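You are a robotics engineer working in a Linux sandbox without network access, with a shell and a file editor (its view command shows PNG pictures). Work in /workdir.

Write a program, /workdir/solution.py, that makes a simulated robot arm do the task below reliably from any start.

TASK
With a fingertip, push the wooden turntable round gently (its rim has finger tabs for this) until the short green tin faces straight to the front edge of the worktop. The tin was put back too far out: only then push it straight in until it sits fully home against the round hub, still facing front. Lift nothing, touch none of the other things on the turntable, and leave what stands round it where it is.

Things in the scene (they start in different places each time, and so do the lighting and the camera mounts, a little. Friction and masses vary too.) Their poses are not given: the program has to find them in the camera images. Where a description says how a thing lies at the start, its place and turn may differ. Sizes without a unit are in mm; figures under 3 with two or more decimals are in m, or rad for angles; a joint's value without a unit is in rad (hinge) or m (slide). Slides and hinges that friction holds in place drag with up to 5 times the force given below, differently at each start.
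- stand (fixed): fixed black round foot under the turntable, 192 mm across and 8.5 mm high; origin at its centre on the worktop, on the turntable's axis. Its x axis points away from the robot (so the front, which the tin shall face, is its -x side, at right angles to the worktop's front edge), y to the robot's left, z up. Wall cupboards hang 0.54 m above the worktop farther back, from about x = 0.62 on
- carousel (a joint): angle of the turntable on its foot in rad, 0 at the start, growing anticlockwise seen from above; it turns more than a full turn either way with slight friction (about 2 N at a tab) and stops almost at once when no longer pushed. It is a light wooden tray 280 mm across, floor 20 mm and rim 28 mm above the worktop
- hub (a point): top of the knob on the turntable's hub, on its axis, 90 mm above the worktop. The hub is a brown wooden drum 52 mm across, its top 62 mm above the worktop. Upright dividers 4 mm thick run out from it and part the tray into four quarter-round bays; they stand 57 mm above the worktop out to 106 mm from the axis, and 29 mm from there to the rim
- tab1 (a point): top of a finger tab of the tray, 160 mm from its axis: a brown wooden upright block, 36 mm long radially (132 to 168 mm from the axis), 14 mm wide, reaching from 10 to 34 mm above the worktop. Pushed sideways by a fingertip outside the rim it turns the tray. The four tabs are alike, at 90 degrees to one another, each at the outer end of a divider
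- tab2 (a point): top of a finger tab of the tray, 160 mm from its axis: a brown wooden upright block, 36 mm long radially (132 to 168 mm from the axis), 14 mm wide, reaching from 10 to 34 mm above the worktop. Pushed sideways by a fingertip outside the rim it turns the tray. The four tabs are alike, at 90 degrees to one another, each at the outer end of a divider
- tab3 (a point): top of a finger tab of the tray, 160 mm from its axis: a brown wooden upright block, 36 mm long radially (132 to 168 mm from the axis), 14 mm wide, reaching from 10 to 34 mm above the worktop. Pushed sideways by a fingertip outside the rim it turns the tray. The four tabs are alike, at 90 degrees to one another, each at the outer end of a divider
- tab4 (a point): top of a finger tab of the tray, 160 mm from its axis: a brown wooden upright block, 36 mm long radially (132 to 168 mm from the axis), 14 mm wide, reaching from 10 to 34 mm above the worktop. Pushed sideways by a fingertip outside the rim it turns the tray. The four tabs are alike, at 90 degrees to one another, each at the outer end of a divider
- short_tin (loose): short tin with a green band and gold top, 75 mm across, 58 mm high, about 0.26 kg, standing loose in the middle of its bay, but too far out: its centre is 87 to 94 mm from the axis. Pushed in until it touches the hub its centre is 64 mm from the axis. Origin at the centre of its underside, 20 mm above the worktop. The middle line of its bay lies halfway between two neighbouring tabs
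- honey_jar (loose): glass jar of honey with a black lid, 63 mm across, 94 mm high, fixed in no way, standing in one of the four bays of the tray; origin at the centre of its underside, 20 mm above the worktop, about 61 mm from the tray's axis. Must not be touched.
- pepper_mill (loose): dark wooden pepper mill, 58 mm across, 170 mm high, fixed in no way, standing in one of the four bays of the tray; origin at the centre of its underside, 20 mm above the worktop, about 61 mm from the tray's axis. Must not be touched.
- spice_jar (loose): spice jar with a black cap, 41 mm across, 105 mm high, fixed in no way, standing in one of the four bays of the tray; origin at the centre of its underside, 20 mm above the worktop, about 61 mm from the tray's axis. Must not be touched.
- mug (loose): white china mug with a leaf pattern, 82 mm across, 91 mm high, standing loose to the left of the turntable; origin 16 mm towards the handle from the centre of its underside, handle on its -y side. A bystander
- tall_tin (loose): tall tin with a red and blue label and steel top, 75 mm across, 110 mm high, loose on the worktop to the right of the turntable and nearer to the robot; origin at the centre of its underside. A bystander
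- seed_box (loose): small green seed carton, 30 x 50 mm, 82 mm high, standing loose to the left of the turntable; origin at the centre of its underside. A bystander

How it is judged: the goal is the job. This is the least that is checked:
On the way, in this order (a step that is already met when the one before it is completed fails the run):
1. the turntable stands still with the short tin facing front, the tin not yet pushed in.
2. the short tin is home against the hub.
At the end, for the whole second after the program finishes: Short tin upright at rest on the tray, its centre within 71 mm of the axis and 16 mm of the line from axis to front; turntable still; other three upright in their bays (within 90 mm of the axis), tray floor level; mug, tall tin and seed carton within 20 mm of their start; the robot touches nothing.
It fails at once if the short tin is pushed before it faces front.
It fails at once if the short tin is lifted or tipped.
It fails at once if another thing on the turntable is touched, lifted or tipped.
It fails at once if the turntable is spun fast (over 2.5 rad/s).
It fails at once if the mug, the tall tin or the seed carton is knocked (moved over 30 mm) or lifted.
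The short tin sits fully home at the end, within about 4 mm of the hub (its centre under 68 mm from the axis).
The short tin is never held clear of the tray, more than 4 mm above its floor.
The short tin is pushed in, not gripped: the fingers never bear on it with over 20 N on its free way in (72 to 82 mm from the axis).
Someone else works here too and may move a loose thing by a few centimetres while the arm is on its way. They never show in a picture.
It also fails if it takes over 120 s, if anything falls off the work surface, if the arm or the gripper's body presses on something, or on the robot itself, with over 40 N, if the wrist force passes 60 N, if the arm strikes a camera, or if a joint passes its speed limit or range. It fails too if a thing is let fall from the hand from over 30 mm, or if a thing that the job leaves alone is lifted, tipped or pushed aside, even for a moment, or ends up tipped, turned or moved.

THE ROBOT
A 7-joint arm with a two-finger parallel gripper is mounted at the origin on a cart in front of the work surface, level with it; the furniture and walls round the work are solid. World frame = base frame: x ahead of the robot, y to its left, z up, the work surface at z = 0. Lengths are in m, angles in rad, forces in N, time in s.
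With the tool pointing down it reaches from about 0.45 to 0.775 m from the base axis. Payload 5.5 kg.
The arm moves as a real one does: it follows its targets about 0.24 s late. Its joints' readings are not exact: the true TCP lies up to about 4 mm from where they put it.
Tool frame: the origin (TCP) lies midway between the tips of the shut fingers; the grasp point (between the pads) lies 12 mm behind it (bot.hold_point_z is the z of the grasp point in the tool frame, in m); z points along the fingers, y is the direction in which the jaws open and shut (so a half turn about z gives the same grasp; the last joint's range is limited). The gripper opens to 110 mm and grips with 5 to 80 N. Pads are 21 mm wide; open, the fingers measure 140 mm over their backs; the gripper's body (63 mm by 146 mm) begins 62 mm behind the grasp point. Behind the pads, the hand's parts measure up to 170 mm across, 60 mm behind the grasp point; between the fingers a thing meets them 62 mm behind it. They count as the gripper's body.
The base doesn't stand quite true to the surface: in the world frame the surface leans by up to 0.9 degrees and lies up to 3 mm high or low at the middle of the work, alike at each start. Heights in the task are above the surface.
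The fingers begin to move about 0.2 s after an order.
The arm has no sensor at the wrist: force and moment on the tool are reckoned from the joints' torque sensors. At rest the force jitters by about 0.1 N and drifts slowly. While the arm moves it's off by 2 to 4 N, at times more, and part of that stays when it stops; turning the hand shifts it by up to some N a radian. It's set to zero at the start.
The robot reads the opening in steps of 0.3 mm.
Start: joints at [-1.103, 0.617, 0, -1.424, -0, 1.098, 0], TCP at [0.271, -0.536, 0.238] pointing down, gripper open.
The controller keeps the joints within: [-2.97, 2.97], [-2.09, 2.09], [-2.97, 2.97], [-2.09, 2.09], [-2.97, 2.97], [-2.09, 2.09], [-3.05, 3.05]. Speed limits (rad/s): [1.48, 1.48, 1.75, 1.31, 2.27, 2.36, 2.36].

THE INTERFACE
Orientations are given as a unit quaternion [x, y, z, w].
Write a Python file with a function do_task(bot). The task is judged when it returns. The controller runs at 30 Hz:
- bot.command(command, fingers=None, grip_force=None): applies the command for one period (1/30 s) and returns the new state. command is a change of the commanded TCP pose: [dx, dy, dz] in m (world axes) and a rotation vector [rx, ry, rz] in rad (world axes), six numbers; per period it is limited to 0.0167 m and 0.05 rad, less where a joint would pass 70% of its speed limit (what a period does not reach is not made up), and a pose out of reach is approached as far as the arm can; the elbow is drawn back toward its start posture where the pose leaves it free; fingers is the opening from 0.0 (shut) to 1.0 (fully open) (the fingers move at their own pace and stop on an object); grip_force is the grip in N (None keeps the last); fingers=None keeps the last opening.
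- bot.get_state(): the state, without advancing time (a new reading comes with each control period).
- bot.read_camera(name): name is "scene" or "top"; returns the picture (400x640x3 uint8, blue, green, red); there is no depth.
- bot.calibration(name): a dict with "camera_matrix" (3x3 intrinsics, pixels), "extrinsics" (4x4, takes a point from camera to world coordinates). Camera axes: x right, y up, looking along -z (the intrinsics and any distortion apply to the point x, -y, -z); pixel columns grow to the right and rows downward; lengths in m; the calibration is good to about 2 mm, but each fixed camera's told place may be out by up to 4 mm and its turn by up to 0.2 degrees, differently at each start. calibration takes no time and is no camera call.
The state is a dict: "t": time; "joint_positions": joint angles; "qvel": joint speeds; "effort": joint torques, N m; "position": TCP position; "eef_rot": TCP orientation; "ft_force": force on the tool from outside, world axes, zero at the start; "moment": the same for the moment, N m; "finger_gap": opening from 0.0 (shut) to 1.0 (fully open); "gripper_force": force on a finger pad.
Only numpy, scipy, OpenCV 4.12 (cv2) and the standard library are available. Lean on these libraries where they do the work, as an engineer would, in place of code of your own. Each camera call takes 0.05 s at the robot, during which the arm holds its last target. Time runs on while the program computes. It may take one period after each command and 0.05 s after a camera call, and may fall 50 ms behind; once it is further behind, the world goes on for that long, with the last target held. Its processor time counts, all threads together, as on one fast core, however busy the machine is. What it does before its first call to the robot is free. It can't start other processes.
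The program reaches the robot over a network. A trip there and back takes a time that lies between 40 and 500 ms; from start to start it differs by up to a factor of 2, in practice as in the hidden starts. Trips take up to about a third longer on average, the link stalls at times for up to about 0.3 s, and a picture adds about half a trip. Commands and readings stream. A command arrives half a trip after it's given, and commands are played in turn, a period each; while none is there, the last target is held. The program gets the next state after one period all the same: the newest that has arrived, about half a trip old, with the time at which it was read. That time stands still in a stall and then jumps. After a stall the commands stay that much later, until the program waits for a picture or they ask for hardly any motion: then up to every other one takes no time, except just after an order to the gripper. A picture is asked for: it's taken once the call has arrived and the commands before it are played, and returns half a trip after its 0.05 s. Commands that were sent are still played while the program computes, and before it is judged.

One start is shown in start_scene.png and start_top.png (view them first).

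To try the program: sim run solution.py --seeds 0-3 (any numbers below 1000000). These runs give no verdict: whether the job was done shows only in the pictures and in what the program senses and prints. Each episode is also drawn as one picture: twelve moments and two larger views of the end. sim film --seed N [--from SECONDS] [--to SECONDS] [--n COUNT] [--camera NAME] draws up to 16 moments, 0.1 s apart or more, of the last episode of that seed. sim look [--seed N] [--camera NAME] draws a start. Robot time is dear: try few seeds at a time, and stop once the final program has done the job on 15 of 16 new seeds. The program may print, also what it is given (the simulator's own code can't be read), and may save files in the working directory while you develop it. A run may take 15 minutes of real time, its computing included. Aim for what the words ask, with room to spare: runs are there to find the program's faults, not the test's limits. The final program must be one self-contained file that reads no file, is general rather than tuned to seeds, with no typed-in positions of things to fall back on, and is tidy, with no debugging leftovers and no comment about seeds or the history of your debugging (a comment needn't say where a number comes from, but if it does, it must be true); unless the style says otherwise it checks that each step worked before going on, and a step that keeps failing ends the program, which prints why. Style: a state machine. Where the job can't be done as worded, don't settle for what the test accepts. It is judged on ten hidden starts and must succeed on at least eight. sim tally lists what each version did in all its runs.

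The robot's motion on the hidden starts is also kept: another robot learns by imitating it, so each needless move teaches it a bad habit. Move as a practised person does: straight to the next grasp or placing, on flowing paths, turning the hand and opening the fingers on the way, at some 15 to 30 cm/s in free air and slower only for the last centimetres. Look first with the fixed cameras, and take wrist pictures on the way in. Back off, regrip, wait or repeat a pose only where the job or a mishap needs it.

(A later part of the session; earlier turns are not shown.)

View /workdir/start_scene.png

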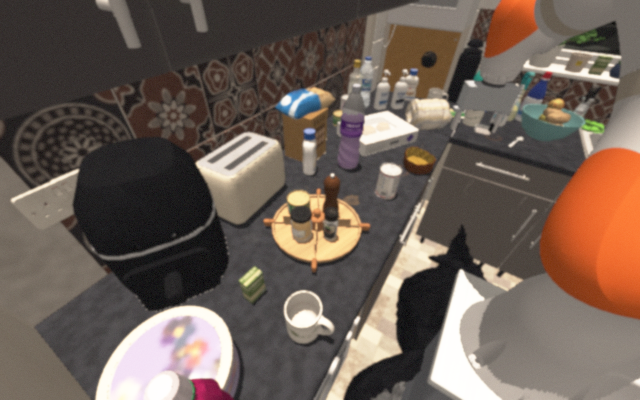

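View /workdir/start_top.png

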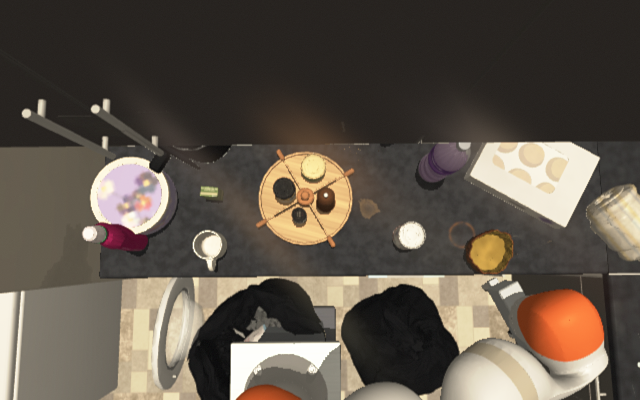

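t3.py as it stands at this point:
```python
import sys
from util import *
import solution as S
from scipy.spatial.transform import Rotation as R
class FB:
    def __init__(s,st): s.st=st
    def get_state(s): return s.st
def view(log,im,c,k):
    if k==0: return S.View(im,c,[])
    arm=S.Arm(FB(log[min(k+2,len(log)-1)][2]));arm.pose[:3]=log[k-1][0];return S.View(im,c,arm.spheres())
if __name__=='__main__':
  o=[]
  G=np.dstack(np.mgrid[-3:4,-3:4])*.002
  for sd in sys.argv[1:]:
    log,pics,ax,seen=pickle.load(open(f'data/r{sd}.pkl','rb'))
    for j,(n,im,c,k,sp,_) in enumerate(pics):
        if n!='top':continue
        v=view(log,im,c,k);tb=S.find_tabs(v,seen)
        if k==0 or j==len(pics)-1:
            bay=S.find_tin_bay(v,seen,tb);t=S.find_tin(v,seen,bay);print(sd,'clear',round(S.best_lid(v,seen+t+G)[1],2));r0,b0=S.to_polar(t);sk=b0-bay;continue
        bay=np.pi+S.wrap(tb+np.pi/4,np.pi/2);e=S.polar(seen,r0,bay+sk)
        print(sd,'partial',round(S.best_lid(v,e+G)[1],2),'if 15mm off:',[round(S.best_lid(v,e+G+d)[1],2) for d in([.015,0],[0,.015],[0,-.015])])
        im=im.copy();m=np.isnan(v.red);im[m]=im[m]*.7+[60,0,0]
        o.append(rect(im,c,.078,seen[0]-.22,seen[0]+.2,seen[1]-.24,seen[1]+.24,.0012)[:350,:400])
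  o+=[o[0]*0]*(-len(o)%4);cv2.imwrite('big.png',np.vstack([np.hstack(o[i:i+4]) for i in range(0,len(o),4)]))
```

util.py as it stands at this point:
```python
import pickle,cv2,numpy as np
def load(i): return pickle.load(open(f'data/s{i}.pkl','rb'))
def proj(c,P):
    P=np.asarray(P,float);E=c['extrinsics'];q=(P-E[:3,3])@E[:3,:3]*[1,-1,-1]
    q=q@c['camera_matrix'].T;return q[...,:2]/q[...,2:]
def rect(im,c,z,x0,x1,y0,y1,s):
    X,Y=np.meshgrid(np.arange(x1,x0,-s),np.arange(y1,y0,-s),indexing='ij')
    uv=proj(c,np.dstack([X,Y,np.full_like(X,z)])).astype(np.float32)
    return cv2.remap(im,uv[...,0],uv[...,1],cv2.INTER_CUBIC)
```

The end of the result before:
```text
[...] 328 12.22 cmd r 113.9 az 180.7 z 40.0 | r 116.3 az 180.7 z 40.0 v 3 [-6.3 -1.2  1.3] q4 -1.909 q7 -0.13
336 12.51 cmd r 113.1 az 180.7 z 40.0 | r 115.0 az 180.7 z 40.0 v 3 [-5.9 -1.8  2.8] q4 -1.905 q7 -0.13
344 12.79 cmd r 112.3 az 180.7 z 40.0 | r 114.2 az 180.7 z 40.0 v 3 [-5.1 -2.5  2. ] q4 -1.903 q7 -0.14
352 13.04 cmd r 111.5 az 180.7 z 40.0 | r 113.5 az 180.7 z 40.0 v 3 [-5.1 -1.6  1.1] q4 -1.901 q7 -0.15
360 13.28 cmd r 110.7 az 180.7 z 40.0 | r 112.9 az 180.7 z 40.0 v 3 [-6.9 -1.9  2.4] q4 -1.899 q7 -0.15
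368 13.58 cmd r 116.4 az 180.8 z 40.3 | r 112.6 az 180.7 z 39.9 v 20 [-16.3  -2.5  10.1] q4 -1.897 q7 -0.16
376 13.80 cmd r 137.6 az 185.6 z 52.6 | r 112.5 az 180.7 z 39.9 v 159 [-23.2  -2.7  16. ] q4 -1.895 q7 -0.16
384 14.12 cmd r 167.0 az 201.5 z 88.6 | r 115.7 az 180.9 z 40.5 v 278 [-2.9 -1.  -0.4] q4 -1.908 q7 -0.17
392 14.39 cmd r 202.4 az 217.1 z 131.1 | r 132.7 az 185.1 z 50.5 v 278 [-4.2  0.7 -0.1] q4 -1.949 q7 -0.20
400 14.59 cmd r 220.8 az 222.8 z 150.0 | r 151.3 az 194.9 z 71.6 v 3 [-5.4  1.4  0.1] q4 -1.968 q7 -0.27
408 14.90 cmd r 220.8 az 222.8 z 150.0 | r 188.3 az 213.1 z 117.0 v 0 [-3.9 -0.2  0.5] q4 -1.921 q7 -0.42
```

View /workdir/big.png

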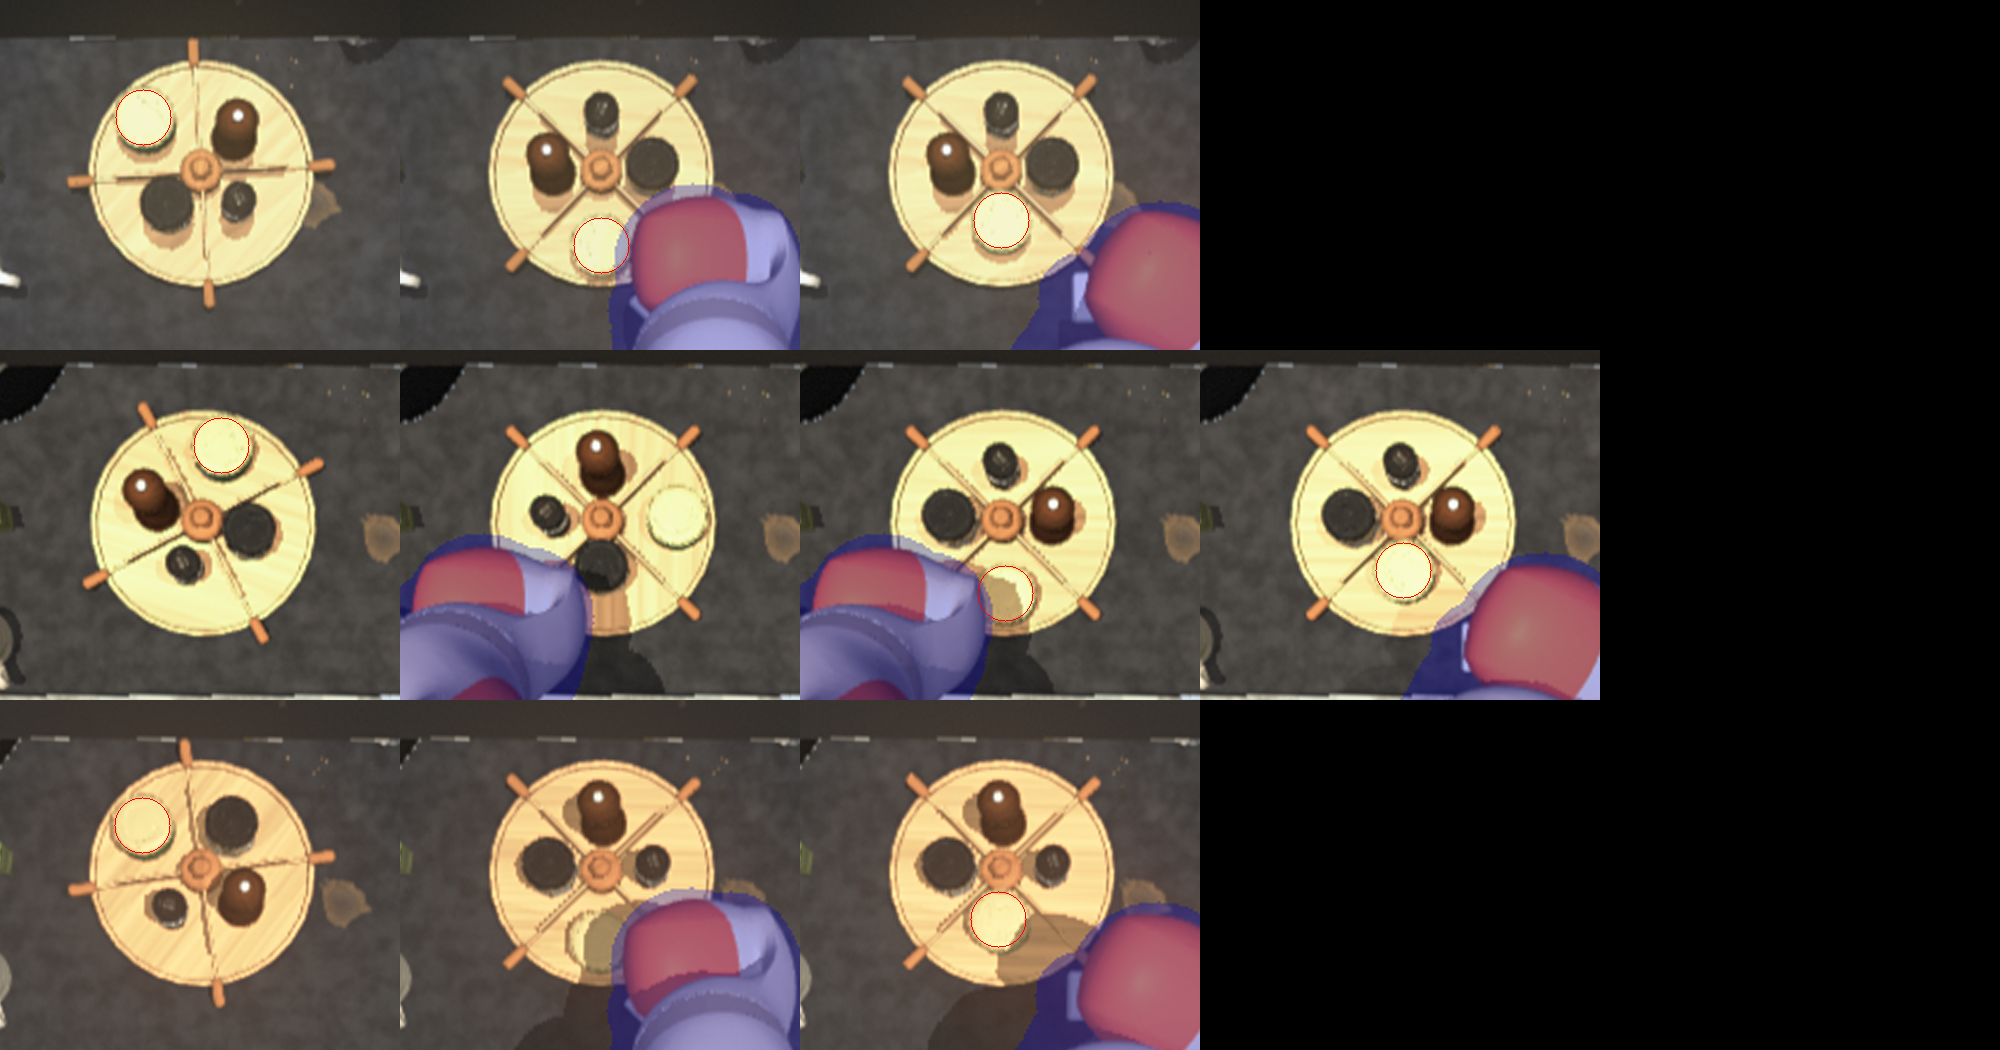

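```bash
cd /workdir; python3 t3.py 0 5 6 7 8 9 10 | cut -c1-18 | paste -sd' '; awk 'length>100' solution.py; sed -n '1,62p;165,500p' solution.py
```

```text
0 clear 0.99 0 partial 0.06 if  0 partial 0.99 if  0 clear 1.0 5 clear 0.94 5 partial 0.04 if  5 partial 0.97 if  5 clear 0.99 6 clear 0.94 6 partial 0.98 if  6 clear 0.96 7 clear 0.85 7 partial 0.85 if  7 clear 0.95 8 clear 0.96 8 partial 0.04 if  8 partial 0.97 if  8 clear 1.0 9 clear 0.99 9 partial 1.0 if 1 9 clear 1.0 10 clear 0.97 10 partial 0.73 if 10 clear 0.99
"""Turn the turntable until the short tin faces front, then push the tin home.

The shut fingers are the fingertip. They point down, follow a tab round the outside
of the rim, and then push the tin along its radius until the hub is felt.
Bearings are angles about the turntable's axis, anticlockwise from world x.
"""
from collections import Counter, deque
from enum import Enum, auto

import cv2
import numpy as np
from scipy.ndimage import gaussian_filter1d, map_coordinates
from scipy.optimize import least_squares
from scipy.signal.windows import hann
from scipy.spatial.transform import Rotation

# Turntable and tin (m, rad)
FRONT = np.pi
QUARTER = np.pi / 2
TRAY_RADIUS, RIM_Z = 0.140, 0.028
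TAB_HALF_WIDTH, TAB_Z = 0.007, 0.030
TIN_RADIUS, LID_Z = 0.0375, 0.078
LID_RADIUS = 0.0345  # the bright flat of the lid, inside its darker edge
TIN_HOME = 0.064

# Robot
PERIOD = 1 / 30
SHOULDER = np.array([0.0, 0.0, 0.36])
UPPER_ARM, WRIST_TO_TCP = 0.42, 0.284
MIN_WRIST_REACH = 0.424  # shoulder to wrist, a little short of the elbow's limit
FINGER_HALF_X, FINGER_HALF_Y = 0.0105, 0.015

# Paths of the fingertip
RING = 0.162  # distance from the axis while beside a tab
KEEP_OUT = 0.150  # in flight the fingertip stays this far from the axis
STROKE_Z, PUSH_Z, HOP_Z = 0.016, 0.040, 0.065
CRUISE_Z = 0.150  # fingers above the bystanders, hand above the mill, wrist below the cupboards
DESCENT = 0.11  # run over which the fingertip comes down from there
LEAD = 0.018 / RING  # gap behind a tab where the fingertip comes down
MAX_TIP_X, MAX_WRIST_X = 0.625, 0.565  # clear of the cupboards and what stands under them
FREE_SPEED, STROKE_SPEED, TOUCH_SPEED = 0.28, 0.12, 0.04
PUSH_SPEED, CREEP_SPEED, YAW_SPEED = 0.03, 0.003, 1.35
CREEP_FROM, CREEP_PAST = 0.0025, 0.010  # window round the place where the hub is expected
RELEASE = 0.005  # quick step back that takes the load off once the hub is felt
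EASED = (1 - np.cos(np.linspace(0, np.pi, 120))) / 2  # 0 to 1, closely spaced at the ends

# Checks
FRONT_TOLERANCE = np.radians(2.5)
FRONT_TOLERANCE_HOME = np.radians(7.0)
HOME_TOLERANCE = 0.003
SKEW_NOISE = np.radians(1.5)  # up to this, the tin counts as in the middle of its bay
HUB_FORCE, BUMP_FORCE = 4.5, 30.0


class Failure(Exception):
    """The job cannot go on."""


class Unseen(Exception):
    """A picture did not show what was looked for."""


        raise Unseen("which bay holds the short tin")
    return bays[brightness.argmax()]


def best_lid(top, spots):
    """The spot most like the lid, and how like (up to 1) the visible part of its outline is."""
    spots = spots.reshape(-1, 1, 2)
    around = np.linspace(0, 2 * np.pi, 36, endpoint=False)
    inner, edge, outer = (polar(spots, LID_RADIUS + d, around) for d in (-0.003, 0.002, 0.008))
    brighter = top.sample(top.green, inner, LID_Z) - top.sample(top.green, edge, LID_Z)
    yellower = top.sample(top.redness, outer, LID_Z) - top.sample(top.redness, inner, LID_Z)
    likeness = (np.tanh(brighter / 10) + np.tanh(yellower / 0.02)) / 2
    score = np.nansum(likeness, 1) / np.maximum(np.isfinite(likeness).sum(1), len(around) / 4)
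    return spots[score.argmax(), 0], score.max()


def tin_is_at(top, expected):
    """Whether the lid, which may be half hidden, lies within a few millimetres of a place."""
    return best_lid(top, expected + np.dstack(np.mgrid[-3:4, -3:4]) * 0.002)[1] > 0.55


def find_tin(top, axis, bay):
    """Centre of the tin's lid relative to the axis, from a clear view of its bay."""
    spots = polar(axis, np.arange(0.058, 0.104, 0.002)[:, None],
                  bay + np.radians(np.arange(-18, 18.1, 1.5)))
    guess, likeness = best_lid(top, spots)
    lid, support = fit_disc(top, top.green, guess, LID_RADIUS, LID_Z, 0.004)
    if likeness < 0.35 or support < 0.5:
        raise Unseen("the short tin")
    return lid - axis


# ---------------------------------------------------------------- moving

def soft_excess(length):
    """max(length, 0) with the corner rounded over a few millimetres."""
    return 0.004 * np.logaddexp(0, length / 0.004)


def hand_rotation(position, yaw):
    """Fingers down, leaning just enough to spare the elbow and keep the wrist off the back."""
    distance, bearing = to_polar(position)
    rise = position[2] + WRIST_TO_TCP - SHOULDER[2]
    shift = polar(0, soft_excess(np.sqrt(MIN_WRIST_REACH ** 2 - rise ** 2) - distance), bearing)
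    shift[0] -= soft_excess(position[0] - MAX_WRIST_X)
    lean = Rotation.from_rotvec(np.array([-shift[1], shift[0], 0]) / WRIST_TO_TCP)
    return lean * Rotation.from_euler("xz", [np.pi, yaw])


def path(xy, z, yaw, speed):
    """Rows of x, y, z, yaw and the speed at which to arrive there."""
    xy = np.atleast_2d(xy)
    return np.column_stack(np.broadcast_arrays(xy[:, 0], xy[:, 1], z, yaw, speed))


def shoulder_curve(distance, span):
    """Quarter ellipse that rises steeply from 0 and levels off at 1 after span."""
    return np.sqrt(1 - (1 - np.minimum(distance / span, 1)) ** 2)


def length_along(points):
    return np.r_[0, np.cumsum(np.linalg.norm(np.diff(points, axis=0), axis=1))]


class Arm:
    """Streams smooth paths to the controller and watches the force."""

    def __init__(self, bot):
        self.bot = bot
        self.state = bot.get_state()
        self.rotation = Rotation.from_quat(self.state["eef_rot"])
        self.pose = np.r_[self.state["position"], to_polar(self.rotation.apply([1, 0, 0]))[1]]
        self.forces = deque([self.state["ft_force"]], maxlen=2)

    @property
    def force(self):
        return np.mean(self.forces, 0)

    def step(self, pose):
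        rotation = hand_rotation(pose[:3], pose[3])
        change = np.r_[pose[:3] - self.pose[:3], (rotation * self.rotation.inv()).as_rotvec()]
        self.state = self.bot.command(change, fingers=0.0)
        self.forces.append(self.state["ft_force"])
        self.pose, self.rotation = pose, rotation

    def timed(self, *paths, blend=0.4):
        """One pose per period through the paths, with corners and speed changes blended."""
        rows = np.vstack([np.r_[self.pose, FREE_SPEED], *paths])
        moves = np.diff(rows[:, :4], axis=0)
        durations = np.maximum(np.linalg.norm(moves[:, :3], axis=1) / rows[1:, 4],
                               np.abs(moves[:, 3]) / YAW_SPEED)
        times = np.r_[0, np.cumsum(durations)]
        window = hann(round(blend / PERIOD) + 2)[1:-1]
        ticks = PERIOD * np.arange(2 - len(window), times[-1] / PERIOD + len(window))
        return np.column_stack([
            np.convolve(np.interp(ticks, times, column), window / window.sum(), "valid")
            for column in rows[:, :4].T])

    def follow(self, poses, until=lambda: False):
        """Play the poses, stopping at a bump; True if until() ended the move early."""
        free = self.force
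        for pose in poses:
            self.step(pose)
            if until():
                return True
            if np.linalg.norm(self.force - free) > BUMP_FORCE:
                raise Bump
        return False

    def settle(self):
        """Let the arm catch up with its target."""
        for _ in range(10):
            self.step(self.pose)

    def spheres(self):
        """Spheres that cover the hand, the wrist and the forearm."""
        tip = self.pose[:3]
        across, along = self.rotation.apply([[0, 1, 0], [0, 0, 1]])
        turn, lift = self.state["joint_positions"][:2]
        elbow = SHOULDER + UPPER_ARM * np.r_[polar(0, np.sin(lift), turn), np.cos(lift)]
        wrist, body = tip - WRIST_TO_TCP * along, tip - 0.11 * along
        side = np.cross(wrist - elbow, -along)
        housing = wrist + 0.04 * side / np.linalg.norm(side)
        capsules = [(body - 0.06 * across, body + 0.06 * across, 0.045),
                    (wrist + 0.03 * along, wrist, 0.078),
                    (housing, housing + 0.3 * (elbow - wrist), 0.068),
                    (wrist + 0.3 * (elbow - wrist), elbow, 0.085)]
        return [(centre, radius) for a, b, radius in capsules for centre in np.linspace(a, b, 8)]


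# ---------------------------------------------------------------- the job

class State(Enum):
    SURVEY = auto()
    TURN = auto()
    CHECK_TURN = auto()
    PUSH = auto()
    WITHDRAW = auto()
    CHECK_TIN = auto()
    DONE = auto()


class Job:
    """SURVEY -> TURN -> CHECK_TURN -> PUSH -> WITHDRAW -> CHECK_TIN -> DONE.

    Each check goes on to whatever is still needed. After a mishap the hand withdraws
    and the tin is found afresh.
    """

    MAX_VISITS = {State.TURN: 6, State.PUSH: 3}
    MAX_MISHAPS = 4

    def __init__(self, bot):
        self.bot = bot
        self.arm = Arm(bot)
        self.seen_axis = None  # the axis as the top camera places it
        self.axis = None  # best estimate of the axis in the arm's coordinates
        self.bay = None  # bearing of the middle of the tin's bay
        self.tin_radius = self.tin_skew = None  # the tin's place in its bay
        self.touching = None  # bearing of the tab on which the fingertip rests
        self.hand_low = False
        self.pushed = False

    def run(self):
        handlers = {State.SURVEY: self.survey, State.TURN: self.turn,
                    State.CHECK_TURN: self.check_turn, State.PUSH: self.push,
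                    State.WITHDRAW: self.withdraw, State.CHECK_TIN: self.check_tin}
        state, visits, mishaps = State.SURVEY, Counter(), 0
        while state is not State.DONE:
            visits[state] += 1
            if visits[state] > self.MAX_VISITS.get(state, np.inf):
                self.give_up(f"{state.name} keeps failing; {self.describe()}")
            try:
                state = handlers[state]()
            except (Unseen, Bump) as mishap:
                why = f"could not see {mishap}" if isinstance(mishap, Unseen) else "met resistance"
                print(f"{state.name}: {why}")
                mishaps += 1
                if mishaps == self.MAX_MISHAPS:
                    raise Failure(f"too many mishaps, the last in {state.name}: {why}")
                if self.hand_low:
                    state = State.WITHDRAW

    def give_up(self, why):
        if self.hand_low:
            self.withdraw()
        raise Failure(why)

    @property
    def aim_skew(self):
        return self.tin_skew - np.clip(self.tin_skew, -SKEW_NOISE, SKEW_NOISE)

    @property
    def turn_left(self):
        return wrap(FRONT - self.bay - self.aim_skew)

    def describe(self):
        angle = np.degrees(wrap(self.bay + self.tin_skew - FRONT))
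        return f"tin {angle:+.1f} deg from the front, {1000 * self.tin_radius:.1f} mm from the axis"

    def look(self, camera):
        return View(self.bot.read_camera(camera), self.bot.calibration(camera), self.arm.spheres())

    def locate_tin(self, top):
        """Find the tin afresh, in a picture that the arm leaves clear."""
        bay = find_tin_bay(top, self.seen_axis, find_tabs(top, self.seen_axis))
        self.tin_radius, bearing = to_polar(find_tin(top, self.seen_axis, bay))
        self.bay, self.tin_skew = bay, wrap(bearing - bay)

    def next_step(self):
        tolerance = FRONT_TOLERANCE_HOME if self.pushed else FRONT_TOLERANCE
        print(f"{self.arm.state['t']:.1f} s: {self.describe()}")
        if abs(self.turn_left) > tolerance:
            return State.TURN
        if self.tin_radius > TIN_HOME + HOME_TOLERANCE:
            return State.PUSH
        return State.WITHDRAW if self.hand_low else State.DONE

    # Paths

    def behind_tab(self, tab, direction):
        """Where the fingertip lies flat against the trailing side of a tab."""
        beside = polar(0, TAB_HALF_WIDTH + FINGER_HALF_Y, tab - direction * QUARTER)
        return polar(self.axis, RING, tab) + beside

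    def flight(self, far, near):
        """Points from high and far off, round the front of the tray, down to the ring.

        Like hop(), it also returns the share of the hand's turn to be made by each point.
        """
        (r0, b0), (r1, b1) = to_polar(far[:2] - self.axis), to_polar(near[:2] - self.axis)
        sense = np.sign(b1 - b0)
        enter = b0 + sense * np.arccos(KEEP_OUT / r0)
        leave = b1 - sense * np.arccos(min(KEEP_OUT / r1, 1))
        bend = np.linspace(enter, leave, 30 if sense * (leave - enter) > 0 else 0)
        corners = np.vstack([far[:2], polar(self.axis, KEEP_OUT, bend), near[:2]])
        along = length_along(corners)
        line = np.column_stack([np.interp(EASED * along[-1], along, c) for c in corners.T])
        left, descent = (1 - EASED) * along[-1], min(DESCENT, 0.8 * along[-1])
        height = near[2] + (CRUISE_Z - near[2]) * shoulder_curve(left, descent)
        height += (far[2] - CRUISE_Z) * (1 - EASED)
        return np.c_[line, height], np.interp(left, [descent, along[-1]], [1, 0])

    def hop(self, start, goal):
        """Points along the ring, over any tab on the way."""
        ends = np.array([to_polar(start[:2] - self.axis), to_polar(goal[:2] - self.axis)])
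        line = polar(self.axis, *(ends[0] + EASED[:, None] * (ends[1] - ends[0])).T)
        done = length_along(line)
        top = HOP_Z if goal[2] < PUSH_Z else goal[2]
        height = np.interp(done, [0, min(0.06, done[-1])], [start[2], top])
        height = goal[2] + (height - goal[2]) * shoulder_curve(done[-1] - done, 0.04)
        return np.c_[line, height], EASED

    def travel(self, xy, z, yaw, arrival_speed):
        """Path to a place on the ring, turning the hand on the way and slowing at the end."""
        start = self.arm.pose
        points, turned = (self.hop if self.hand_low else self.flight)(start[:3], np.r_[xy, z])
        flown = length_along(points)
        speed = np.minimum(arrival_speed + 2.5 * (flown[-1] - flown), FREE_SPEED)
        self.hand_low, self.touching = True, None
        return path(points[:, :2], points[:, 2], start[3] + turned * (yaw - start[3]), speed)

    # States

    def survey(self):
        """Find the turntable with both cameras, and the tin on it."""
        top, scene = self.look("top"), self.look("scene")
        self.seen_axis = self.axis = find_tray(top)
        second, support = fit_disc(scene, scene.red, self.axis, TRAY_RADIUS, RIM_Z, 0.016)
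        if support > 0.4:
            self.axis = 0.6 * self.axis + 0.4 * second
        self.locate_tin(top)
        return self.next_step()

    def turn(self):
        """One stroke on a tab, which ends beside the front bay; a long turn takes two."""
        direction, angle = np.sign(self.turn_left), abs(self.turn_left)
        end = FRONT + direction * QUARTER / 2 - self.aim_skew
        if self.behind_tab(end - direction * (angle + LEAD), direction)[0] > MAX_TIP_X:
            angle -= QUARTER
        start = end - direction * angle
        if self.touching is not None and abs(start - self.touching) < LEAD:
            lead, reach = 0, []
        else:
            landing = start - direction * LEAD
            lead = LEAD
            reach = [self.travel(self.behind_tab(landing, direction), STROKE_Z, landing, 0.06)]
        swept = np.linspace(-lead, angle, 120)
        tab = start + direction * swept
        from_ends = RING * np.minimum(swept, angle - swept).clip(0)
        speed = np.minimum(TOUCH_SPEED + 3 * from_ends, STROKE_SPEED)
        stroke = path(self.behind_tab(tab, direction), STROKE_Z, tab, speed)
        self.arm.follow(self.arm.timed(*reach, stroke))
        self.arm.settle()
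        self.bay += direction * angle
        self.touching = end
        return State.CHECK_TURN

    def check_turn(self):
        """With the fingertip still on the tab, see how far the turntable has come."""
        top = self.look("top")
        tabs = find_tabs(top, self.seen_axis)
        ahead = wrap(tabs - self.touching, QUARTER)
        if abs(ahead) > LEAD:
            raise Unseen("the tab at the fingertip")
        # The tab lies against the fingertip, which ties the picture to the arm.
        self.axis = self.axis - polar(0, 0.8 * RING * ahead, self.touching + QUARTER)
        self.bay += wrap(tabs + QUARTER / 2 - self.bay, QUARTER)
        if not tin_is_at(top, polar(self.seen_axis, self.tin_radius, self.bay + self.tin_skew)):
            raise Unseen("the short tin where it was in its bay")
        return self.next_step()

    def check_tin(self):
        """With the hand out of the way, see where the tin stands."""
        self.locate_tin(self.look("top"))
        return self.next_step()

    def push(self):
        """Push the tin along its radius until the hub stops it."""
        arm, bearing = self.arm, (self.bay + self.aim_skew) % (2 * np.pi)
        contact = self.tin_radius + TIN_RADIUS + FINGER_HALF_X
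        home = TIN_HOME + TIN_RADIUS + FINGER_HALF_X

        radii = np.linspace(RING, home - CREEP_PAST, 120)
        speed = np.clip(CREEP_SPEED + 2 * (radii - home - CREEP_FROM), CREEP_SPEED, PUSH_SPEED)
        speed[radii > contact + 0.008] = 2 * PUSH_SPEED
        line = polar(self.axis, radii, bearing)
        poses = arm.timed(self.travel(line[0], PUSH_Z, bearing, 0.08),
                          path(line, PUSH_Z, bearing, speed))
        outward = polar(0, 1.0, bearing)
        resistance = deque(maxlen=24)

        def at_hub():
            resistance.append(arm.force[:2] @ outward)
            near = np.linalg.norm(arm.state["position"][:2] - self.axis) < home + 0.012
            return near and resistance[-1] > np.median(resistance) + HUB_FORCE
```

```bash
cd /workdir; python3 - <<'E'
from util import *
o=[]
for sd in range(12):
    log,pics,ax,seen=pickle.load(open(f'data/r{sd}.pkl','rb'))
    a=pics[0][1].astype(int);b=pics[-1][1].astype(int);c=pics[2][1].astype(int)
    o.append(np.dstack([a[...,1],b[...,1],c[...,1]]).astype(np.uint8)[120:290,150:500])
cv2.imwrite('big.png',cv2.resize(np.vstack([np.hstack(o[i:i+3]) for i in range(0,12,3)]),None,fx=1.8,fy=1.8))
E
```

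View /workdir/big.png

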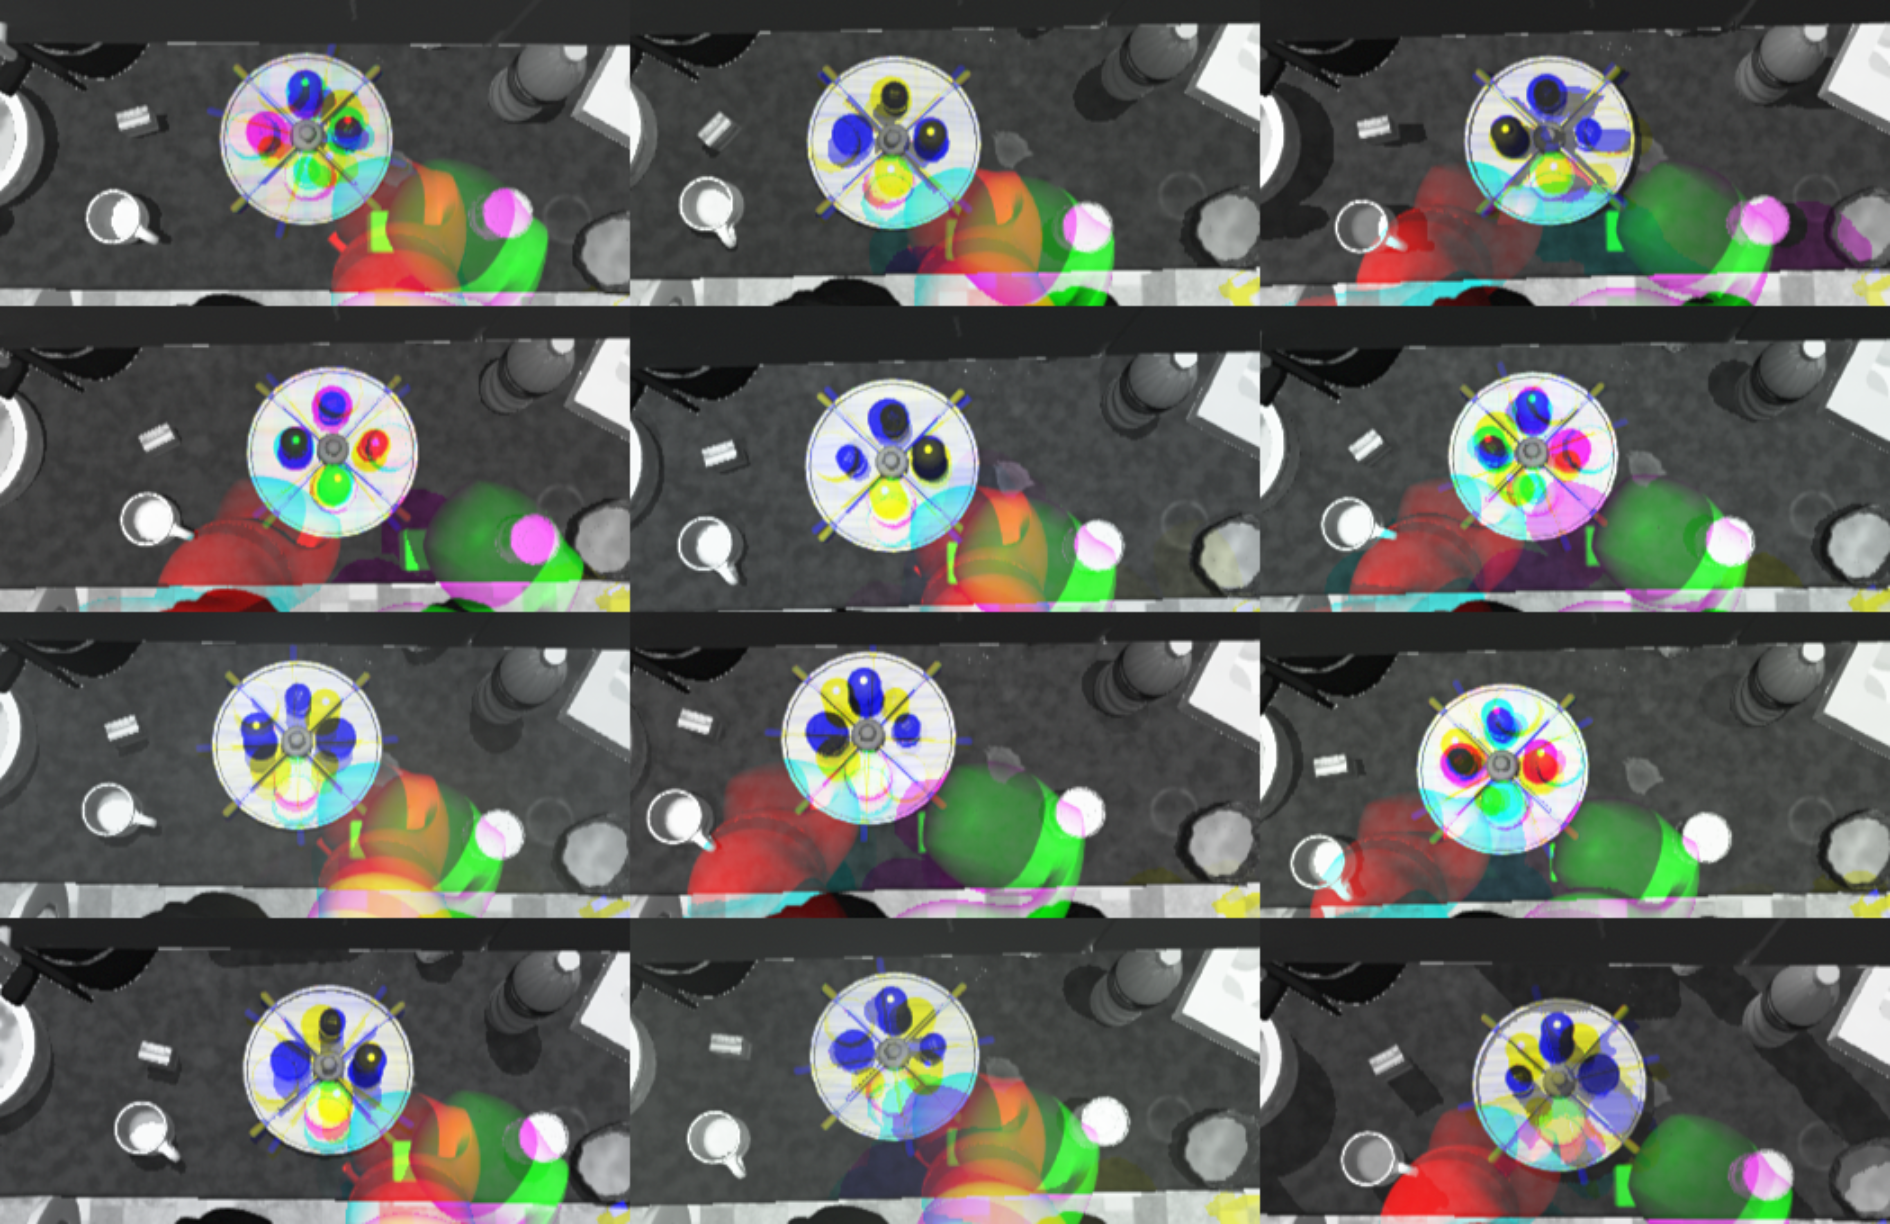

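```bash
cd /workdir; sed -i 's/turn_left/turn_needed/g; s/shoulder_curve/rise_curve/g; s/raise Failure(f"too many mishaps/self.give_up(f"too many mishaps/' solution.py clear.py
python3 - <<'E'
s=open('solution.py').read()
s=s.replace("FINGER_HALF_X\n\n        radii","FINGER_HALF_X\n        radii")
open('solution.py','w').write(s)
open('fault.py','w').write(s+'''
_s=Job.survey
def sv(self):
    r=_s(self); self.axis=self.axis+np.array([-.007,.007]); return r
Job.survey=sv
_t=tin_is_at;N=[0]
def tin_is_at(a,b):
    N[0]+=1; return N[0]!=2 and _t(a,b)
''')
E
sim run fault.py --seeds 4; sed -n '/^        self.pushed = True/,$p' solution.py
```

```text
seed 4: ran (20.82 s)
  peaks (forces smoothed over 0.04 s; joint_speed as a share of its limit): {'wrist_N': 27.73, 'joint_speed': 0.48}
  printed:
    0.0 s: tin -96.5 deg from the front, 90.0 mm from the axis
    7.8 s: tin -5.3 deg from the front, 90.0 mm from the axis
    CHECK_TURN: could not see the short tin where it was in its bay
    11.3 s: tin -1.5 deg from the front, 94.3 mm from the axis
    18.9 s: tin -1.9 deg from the front, 64.4 mm from the axis
    Done: tin -1.9 deg from the front, 64.4 mm from the axis
seed 4 drawn, picture: /workdir/pics/film_29_4.png
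1 run
        self.pushed = True
        if arm.follow(poses, at_hub):
            for _ in range(2):
                arm.step(arm.pose + np.r_[outward, 0, 0] * RELEASE / 2)
        else:
            print("PUSH: the hub was not felt")
        return State.WITHDRAW

    def withdraw(self):
        """Back off, and rise to the right of the front, out of the top camera's way."""
        start = self.arm.pose
        radius, bearing = to_polar(start[:2] - self.axis)
        end = np.r_[self.axis - [RING, 0.15], CRUISE_Z]
        if radius < TRAY_RADIUS:
            back = np.r_[polar(self.axis, RING, bearing), start[2] + 0.01]
            t = np.linspace(0, 1, 60)[:, None]
            curve = (1 - t) ** 2 * start[:3] + 2 * t * (1 - t) * back + t ** 2 * end
        else:
            curve = self.flight(end, start[:3])[0][::-1]
        speed = np.minimum(0.08 + 3 * length_along(curve), FREE_SPEED)
        for pose in self.arm.timed(path(curve[:, :2], curve[:, 2], start[3], speed), blend=0.3):
            self.arm.step(pose)
        self.arm.settle()
        self.hand_low, self.touching = False, None
        return State.CHECK_TIN


def do_task(bot):
    job = Job(bot)
    try:
        job.run()
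        print(f"Done: {job.describe()}")
    except Failure as failure:
        print(f"Stopped: {failure}")
```

```bash
cd /workdir; sim run solution.py --seeds 100-107 | grep -v drawn | sed 's/(forces smoothed.*limit)//'
```

```text
seed 100: ran (16.32 s)
  peaks : {'wrist_N': 23.05, 'joint_speed': 0.47}
  printed:
    0.0 s: tin -98.7 deg from the front, 85.0 mm from the axis
    7.7 s: tin +1.1 deg from the front, 85.0 mm from the axis
    14.5 s: tin +1.4 deg from the front, 65.0 mm from the axis
    Done: tin +1.4 deg from the front, 65.0 mm from the axis
seed 101: ran (15.32 s)
  peaks : {'wrist_N': 24.52, 'joint_speed': 0.45}
  printed:
    0.0 s: tin -77.1 deg from the front, 91.7 mm from the axis
    7.0 s: tin -0.4 deg from the front, 91.7 mm from the axis
    13.3 s: tin -3.3 deg from the front, 64.3 mm from the axis
    Done: tin -3.3 deg from the front, 64.3 mm from the axis
seed 102: ran (14.37 s)
  peaks : {'wrist_N': 19.48, 'joint_speed': 0.45}
  printed:
    0.0 s: tin -71.2 deg from the front, 88.4 mm from the axis
    6.5 s: tin -0.2 deg from the front, 88.4 mm from the axis
    12.5 s: tin -0.5 deg from the front, 64.5 mm from the axis
    Done: tin -0.5 deg from the front, 64.5 mm from the axis
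seed 103: ran (16.45 s)
  peaks : {'wrist_N': 21.31, 'joint_speed': 0.45}
  printed:
    0.0 s: tin +117.7 deg from the front, 88.3 mm from the axis
    7.8 s: tin -2.0 deg from the front, 88.3 mm from the axis
    14.6 s: tin +2.1 deg from the front, 64.0 mm from the axis
    Done: tin +2.1 deg from the front, 64.0 mm from the axis
seed 104: ran (16.58 s)
  peaks : {'wrist_N': 19.82, 'joint_speed': 0.46}
  printed:
    0.0 s: tin -113.8 deg from the front, 88.1 mm from the axis
    8.1 s: tin -0.3 deg from the front, 88.1 mm from the axis
    14.9 s: tin +0.9 deg from the front, 63.2 mm from the axis
    Done: tin +0.9 deg from the front, 63.2 mm from the axis
seed 105: ran (14.39 s)
  peaks : {'wrist_N': 21.47, 'joint_speed': 0.45}
  printed:
    0.0 s: tin -71.6 deg from the front, 88.7 mm from the axis
    6.9 s: tin +1.4 deg from the front, 88.7 mm from the axis
    12.4 s: tin +0.4 deg from the front, 64.9 mm from the axis
    Done: tin +0.4 deg from the front, 64.9 mm from the axis
seed 106: ran (16.62 s)
  peaks : {'wrist_N': 22.87, 'joint_speed': 0.47}
  printed:
    0.0 s: tin +130.3 deg from the front, 91.9 mm from the axis
    8.3 s: tin +0.3 deg from the front, 91.9 mm from the axis
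    14.8 s: tin +2.5 deg from the front, 62.6 mm from the axis
    Done: tin +2.5 deg from the front, 62.6 mm from the axis
seed 107: ran (19.62 s)
  peaks : {'wrist_N': 23.13, 'joint_speed': 0.61}
  printed:
    0.0 s: tin +156.7 deg from the front, 84.3 mm from the axis
    6.1 s: tin +91.0 deg from the front, 84.3 mm from the axis
    11.9 s: tin +0.2 deg from the front, 84.3 mm from the axis
    17.7 s: tin +2.9 deg from the front, 64.7 mm from the axis
    Done: tin +2.9 deg from the front, 64.7 mm from the axis
8 run
```

```bash
cd /workdir; sim run solution.py --seeds 108-115 | grep -v drawn | sed 's/(forces smoothed.*limit)//'
python3 - <<'E'
import cv2,glob,numpy as np
o=[]
for s in range(100,116):
    im=cv2.imread(sorted(glob.glob(f'pics/film_*_{s}.png'))[-1])
    a=cv2.resize(im[60:180,90:220],(260,240),interpolation=cv2.INTER_CUBIC);t=im[800:1040,160:460]
    b=cv2.resize(im[675+120:675+360,600+180:600+440],(260,240))
    x=np.hstack([a,b,t]);x=cv2.convertScaleAbs(x,alpha=1.4);cv2.putText(x,str(s),(4,16),0,.6,(0,255,255),2);o.append(x)
cv2.imwrite('big.png',np.vstack([np.hstack(o[i:i+2]) for i in range(0,16,2)]))
E
```

View /workdir/big.png

```text
seed 108: ran (20.52 s)
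  peaks : {'wrist_N': 21.16, 'joint_speed': 0.62}
  printed:
    0.0 s: tin +172.3 deg from the front, 84.7 mm from the axis
    6.6 s: tin +90.3 deg from the front, 84.7 mm from the axis
    12.4 s: tin -0.7 deg from the front, 84.7 mm from the axis
    18.6 s: tin +2.7 deg from the front, 63.9 mm from the axis
    Done: tin +2.7 deg from the front, 63.9 mm from the axis
seed 109: ran (15.62 s)
  peaks : {'wrist_N': 32.08, 'joint_speed': 0.48}
  printed:
    0.0 s: tin +80.5 deg from the front, 90.1 mm from the axis
    6.9 s: tin -0.0 deg from the front, 90.1 mm from the axis
    13.6 s: tin +2.7 deg from the front, 64.3 mm from the axis
    Done: tin +2.7 deg from the front, 64.3 mm from the axis
seed 110: ran (14.67 s)
  peaks : {'wrist_N': 26.12, 'joint_speed': 0.48}
  printed:
    0.0 s: tin +60.9 deg from the front, 92.5 mm from the axis
    5.9 s: tin +2.9 deg from the front, 92.5 mm from the axis
    12.8 s: tin +6.4 deg from the front, 65.4 mm from the axis
    Done: tin +6.4 deg from the front, 65.4 mm from the axis
seed 111: ran (15.93 s)
  peaks : {'wrist_N': 19.85, 'joint_speed': 0.44}
  printed:
    0.0 s: tin -96.1 deg from the front, 88.2 mm from the axis
    7.4 s: tin +0.7 deg from the front, 88.2 mm from the axis
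    14.2 s: tin +1.6 deg from the front, 60.9 mm from the axis
    Done: tin +1.6 deg from the front, 60.9 mm from the axis
seed 112: ran (15.11 s)
  peaks : {'wrist_N': 22.97, 'joint_speed': 0.47}
  printed:
    0.0 s: tin -86.2 deg from the front, 89.7 mm from the axis
    7.4 s: tin +1.3 deg from the front, 89.7 mm from the axis
    13.2 s: tin +1.2 deg from the front, 64.3 mm from the axis
    Done: tin +1.2 deg from the front, 64.3 mm from the axis
seed 113: ran (20.33 s)
  peaks : {'wrist_N': 27.53, 'joint_speed': 0.62}
  printed:
    0.0 s: tin -179.4 deg from the front, 89.2 mm from the axis
    6.7 s: tin +90.8 deg from the front, 89.2 mm from the axis
    12.2 s: tin +1.1 deg from the front, 89.2 mm from the axis
    18.5 s: tin +3.8 deg from the front, 64.5 mm from the axis
    Done: tin +3.8 deg from the front, 64.5 mm from the axis
seed 114: ran (21.08 s)
  peaks : {'wrist_N': 25.67, 'joint_speed': 0.59}
  printed:
    0.0 s: tin +158.8 deg from the front, 87.4 mm from the axis
    6.2 s: tin +89.8 deg from the front, 87.4 mm from the axis
    11.9 s: tin -1.2 deg from the front, 87.4 mm from the axis
    19.2 s: tin -1.5 deg from the front, 63.5 mm from the axis
    Done: tin -1.5 deg from the front, 63.5 mm from the axis
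seed 115: ran (20.12 s)
  peaks : {'wrist_N': 23.18, 'joint_speed': 0.6}
  printed:
    0.0 s: tin -143.1 deg from the front, 87.5 mm from the axis
    6.0 s: tin -88.1 deg from the front, 87.5 mm from the axis
    11.7 s: tin +1.6 deg from the front, 87.5 mm from the axis
    18.3 s: tin +2.8 deg from the front, 65.4 mm from the axis
    Done: tin +2.8 deg from the front, 65.4 mm from the axis
8 run
```

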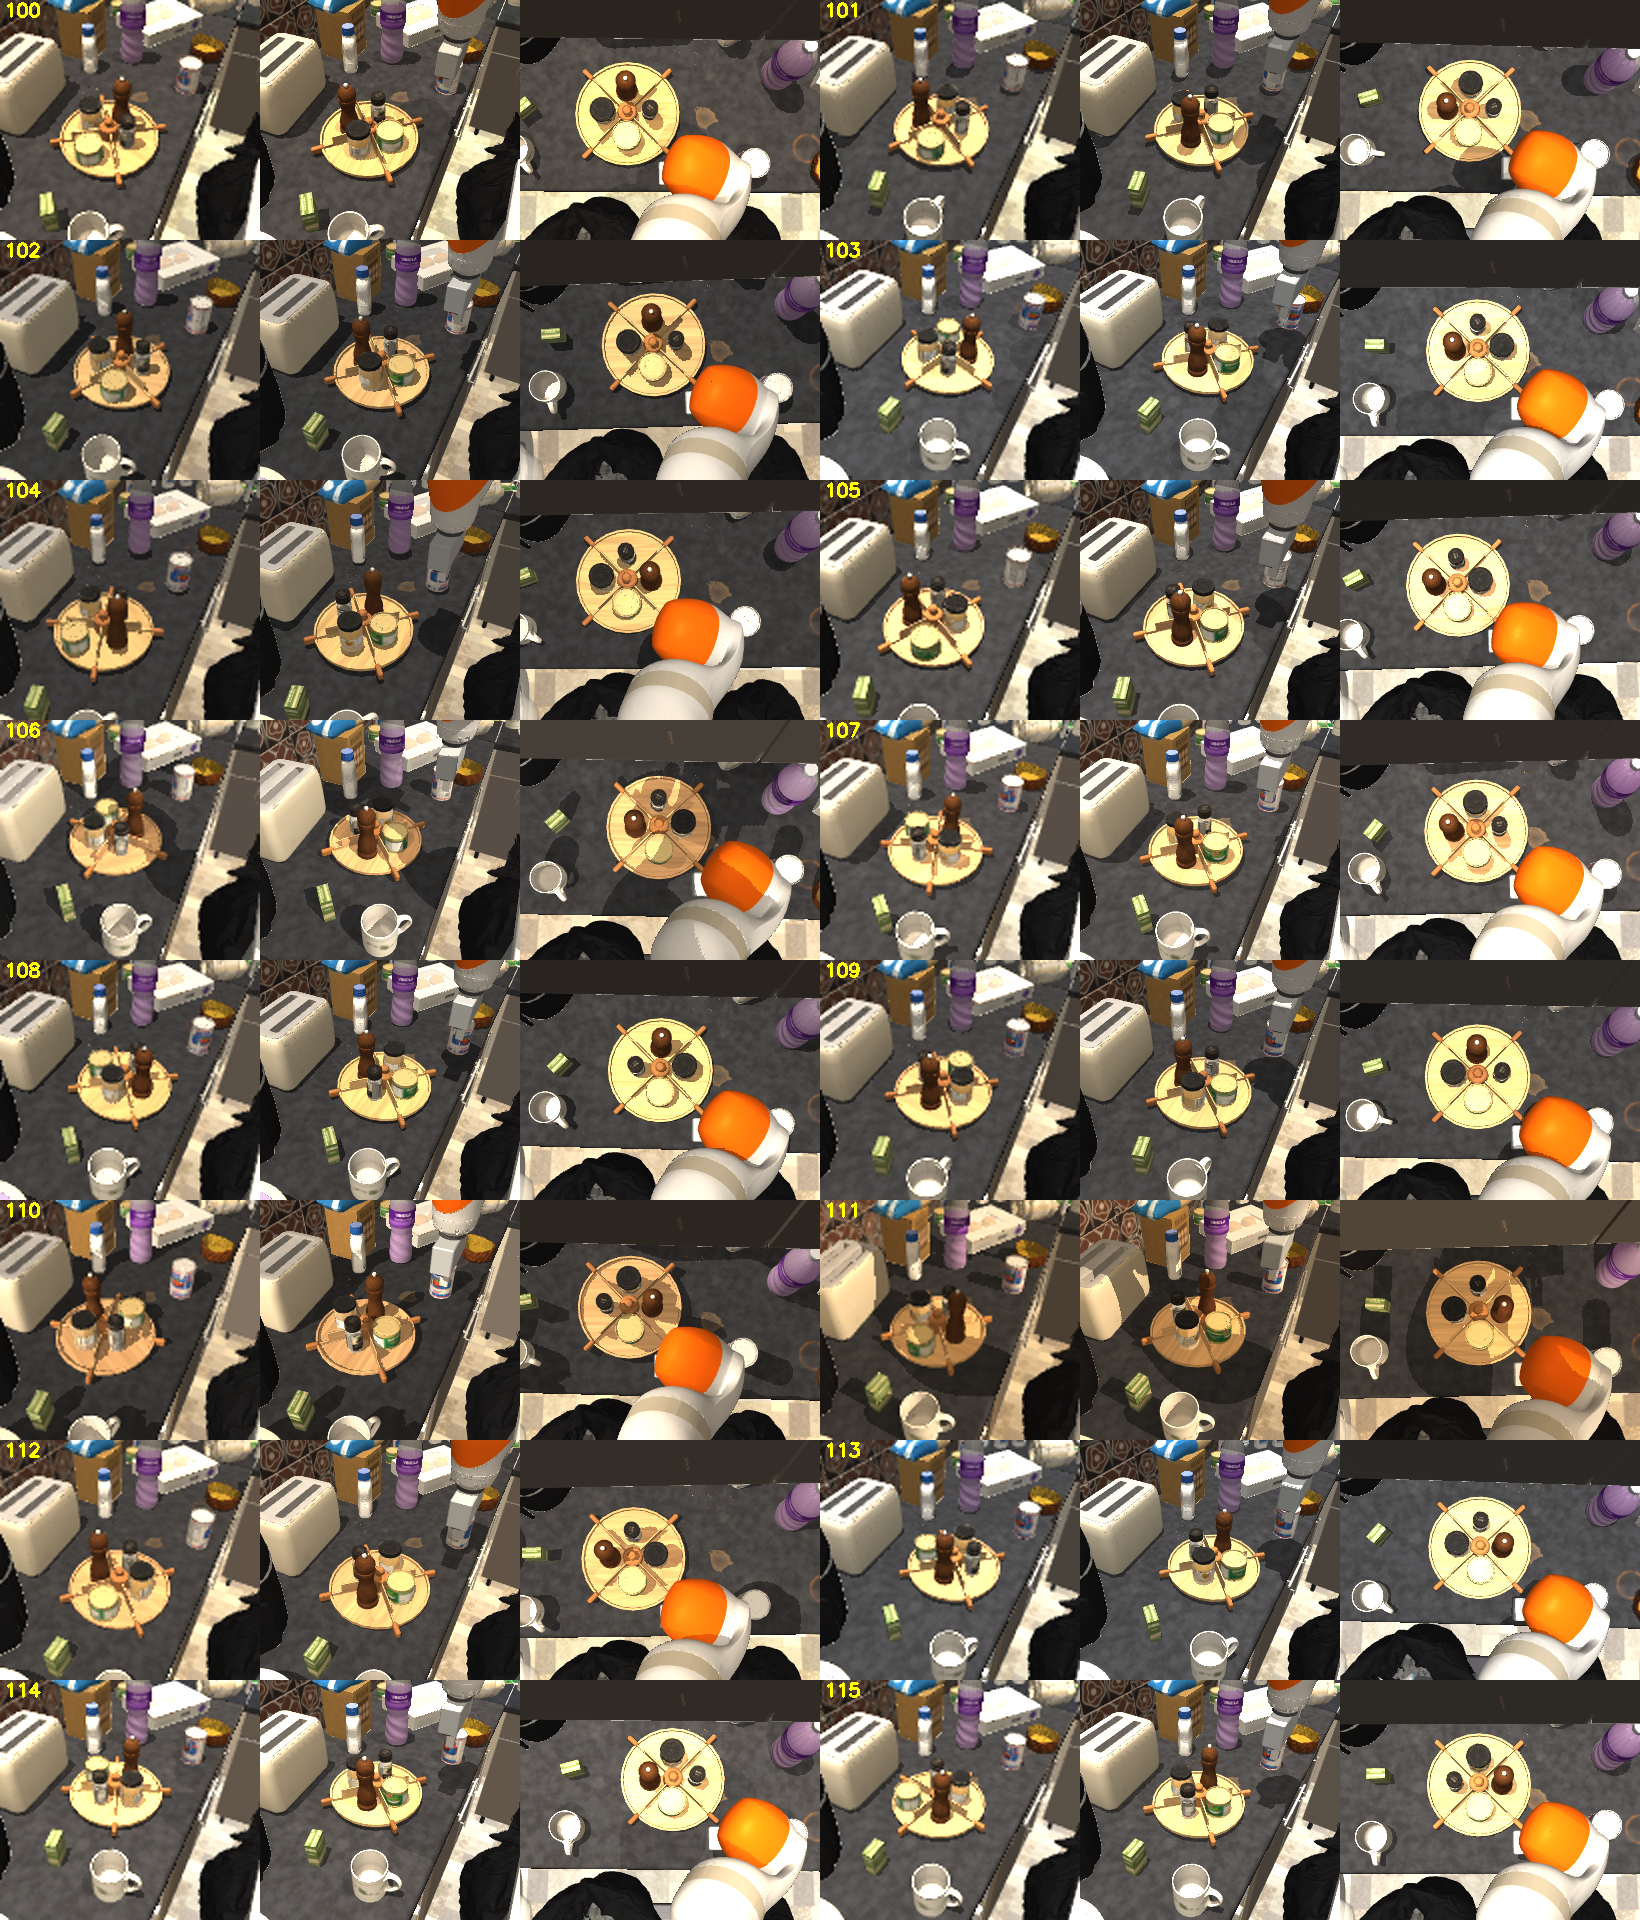

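```bash
cd /workdir; sim tally | tail -30; awk 'length>100' solution.py; grep -n -i "seed\|open(\|pickle" solution.py
```

```text
version 1, grab.py: 2 runs, on seeds 0-1; peak wrist force 0 N, highest fall 0 mm, largest shift of a thing to be left alone 0 mm
version 2, grab.py: 12 runs, on seeds 0-11; peak wrist force 0 N, highest fall 0 mm, largest shift of a thing to be left alone 0 mm
version 3, probe.py: 1 runs, on seeds 0; peak wrist force 1 N, highest fall 0 mm, largest shift of a thing to be left alone 0 mm
version 4, dev.py: 1 runs, on seeds 1; peak wrist force 35 N, highest fall 0 mm, largest shift of a thing to be left alone 0 mm
version 5, dev.py: 4 runs, on seeds 2-4,11; peak wrist force 28 N, highest fall 0 mm, largest shift of a thing to be left alone 0 mm
version 6, dev.py: 5 runs, on seeds 0,5-7,9; peak wrist force 30 N, highest fall 0 mm, largest shift of a thing to be left alone 0 mm
version 7, dev.py: 3 runs, on seeds 6,8,10; peak wrist force 26 N, highest fall 0 mm, largest shift of a thing to be left alone 0 mm
version 8, fault.py: 1 runs, on seeds 4; peak wrist force 28 N, highest fall 0 mm, largest shift of a thing to be left alone 0 mm
version 9, solution.py as it stands: 16 runs, on seeds 100-115; peak wrist force 32 N, highest fall 0 mm, largest shift of a thing to be left alone 0 mm
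```

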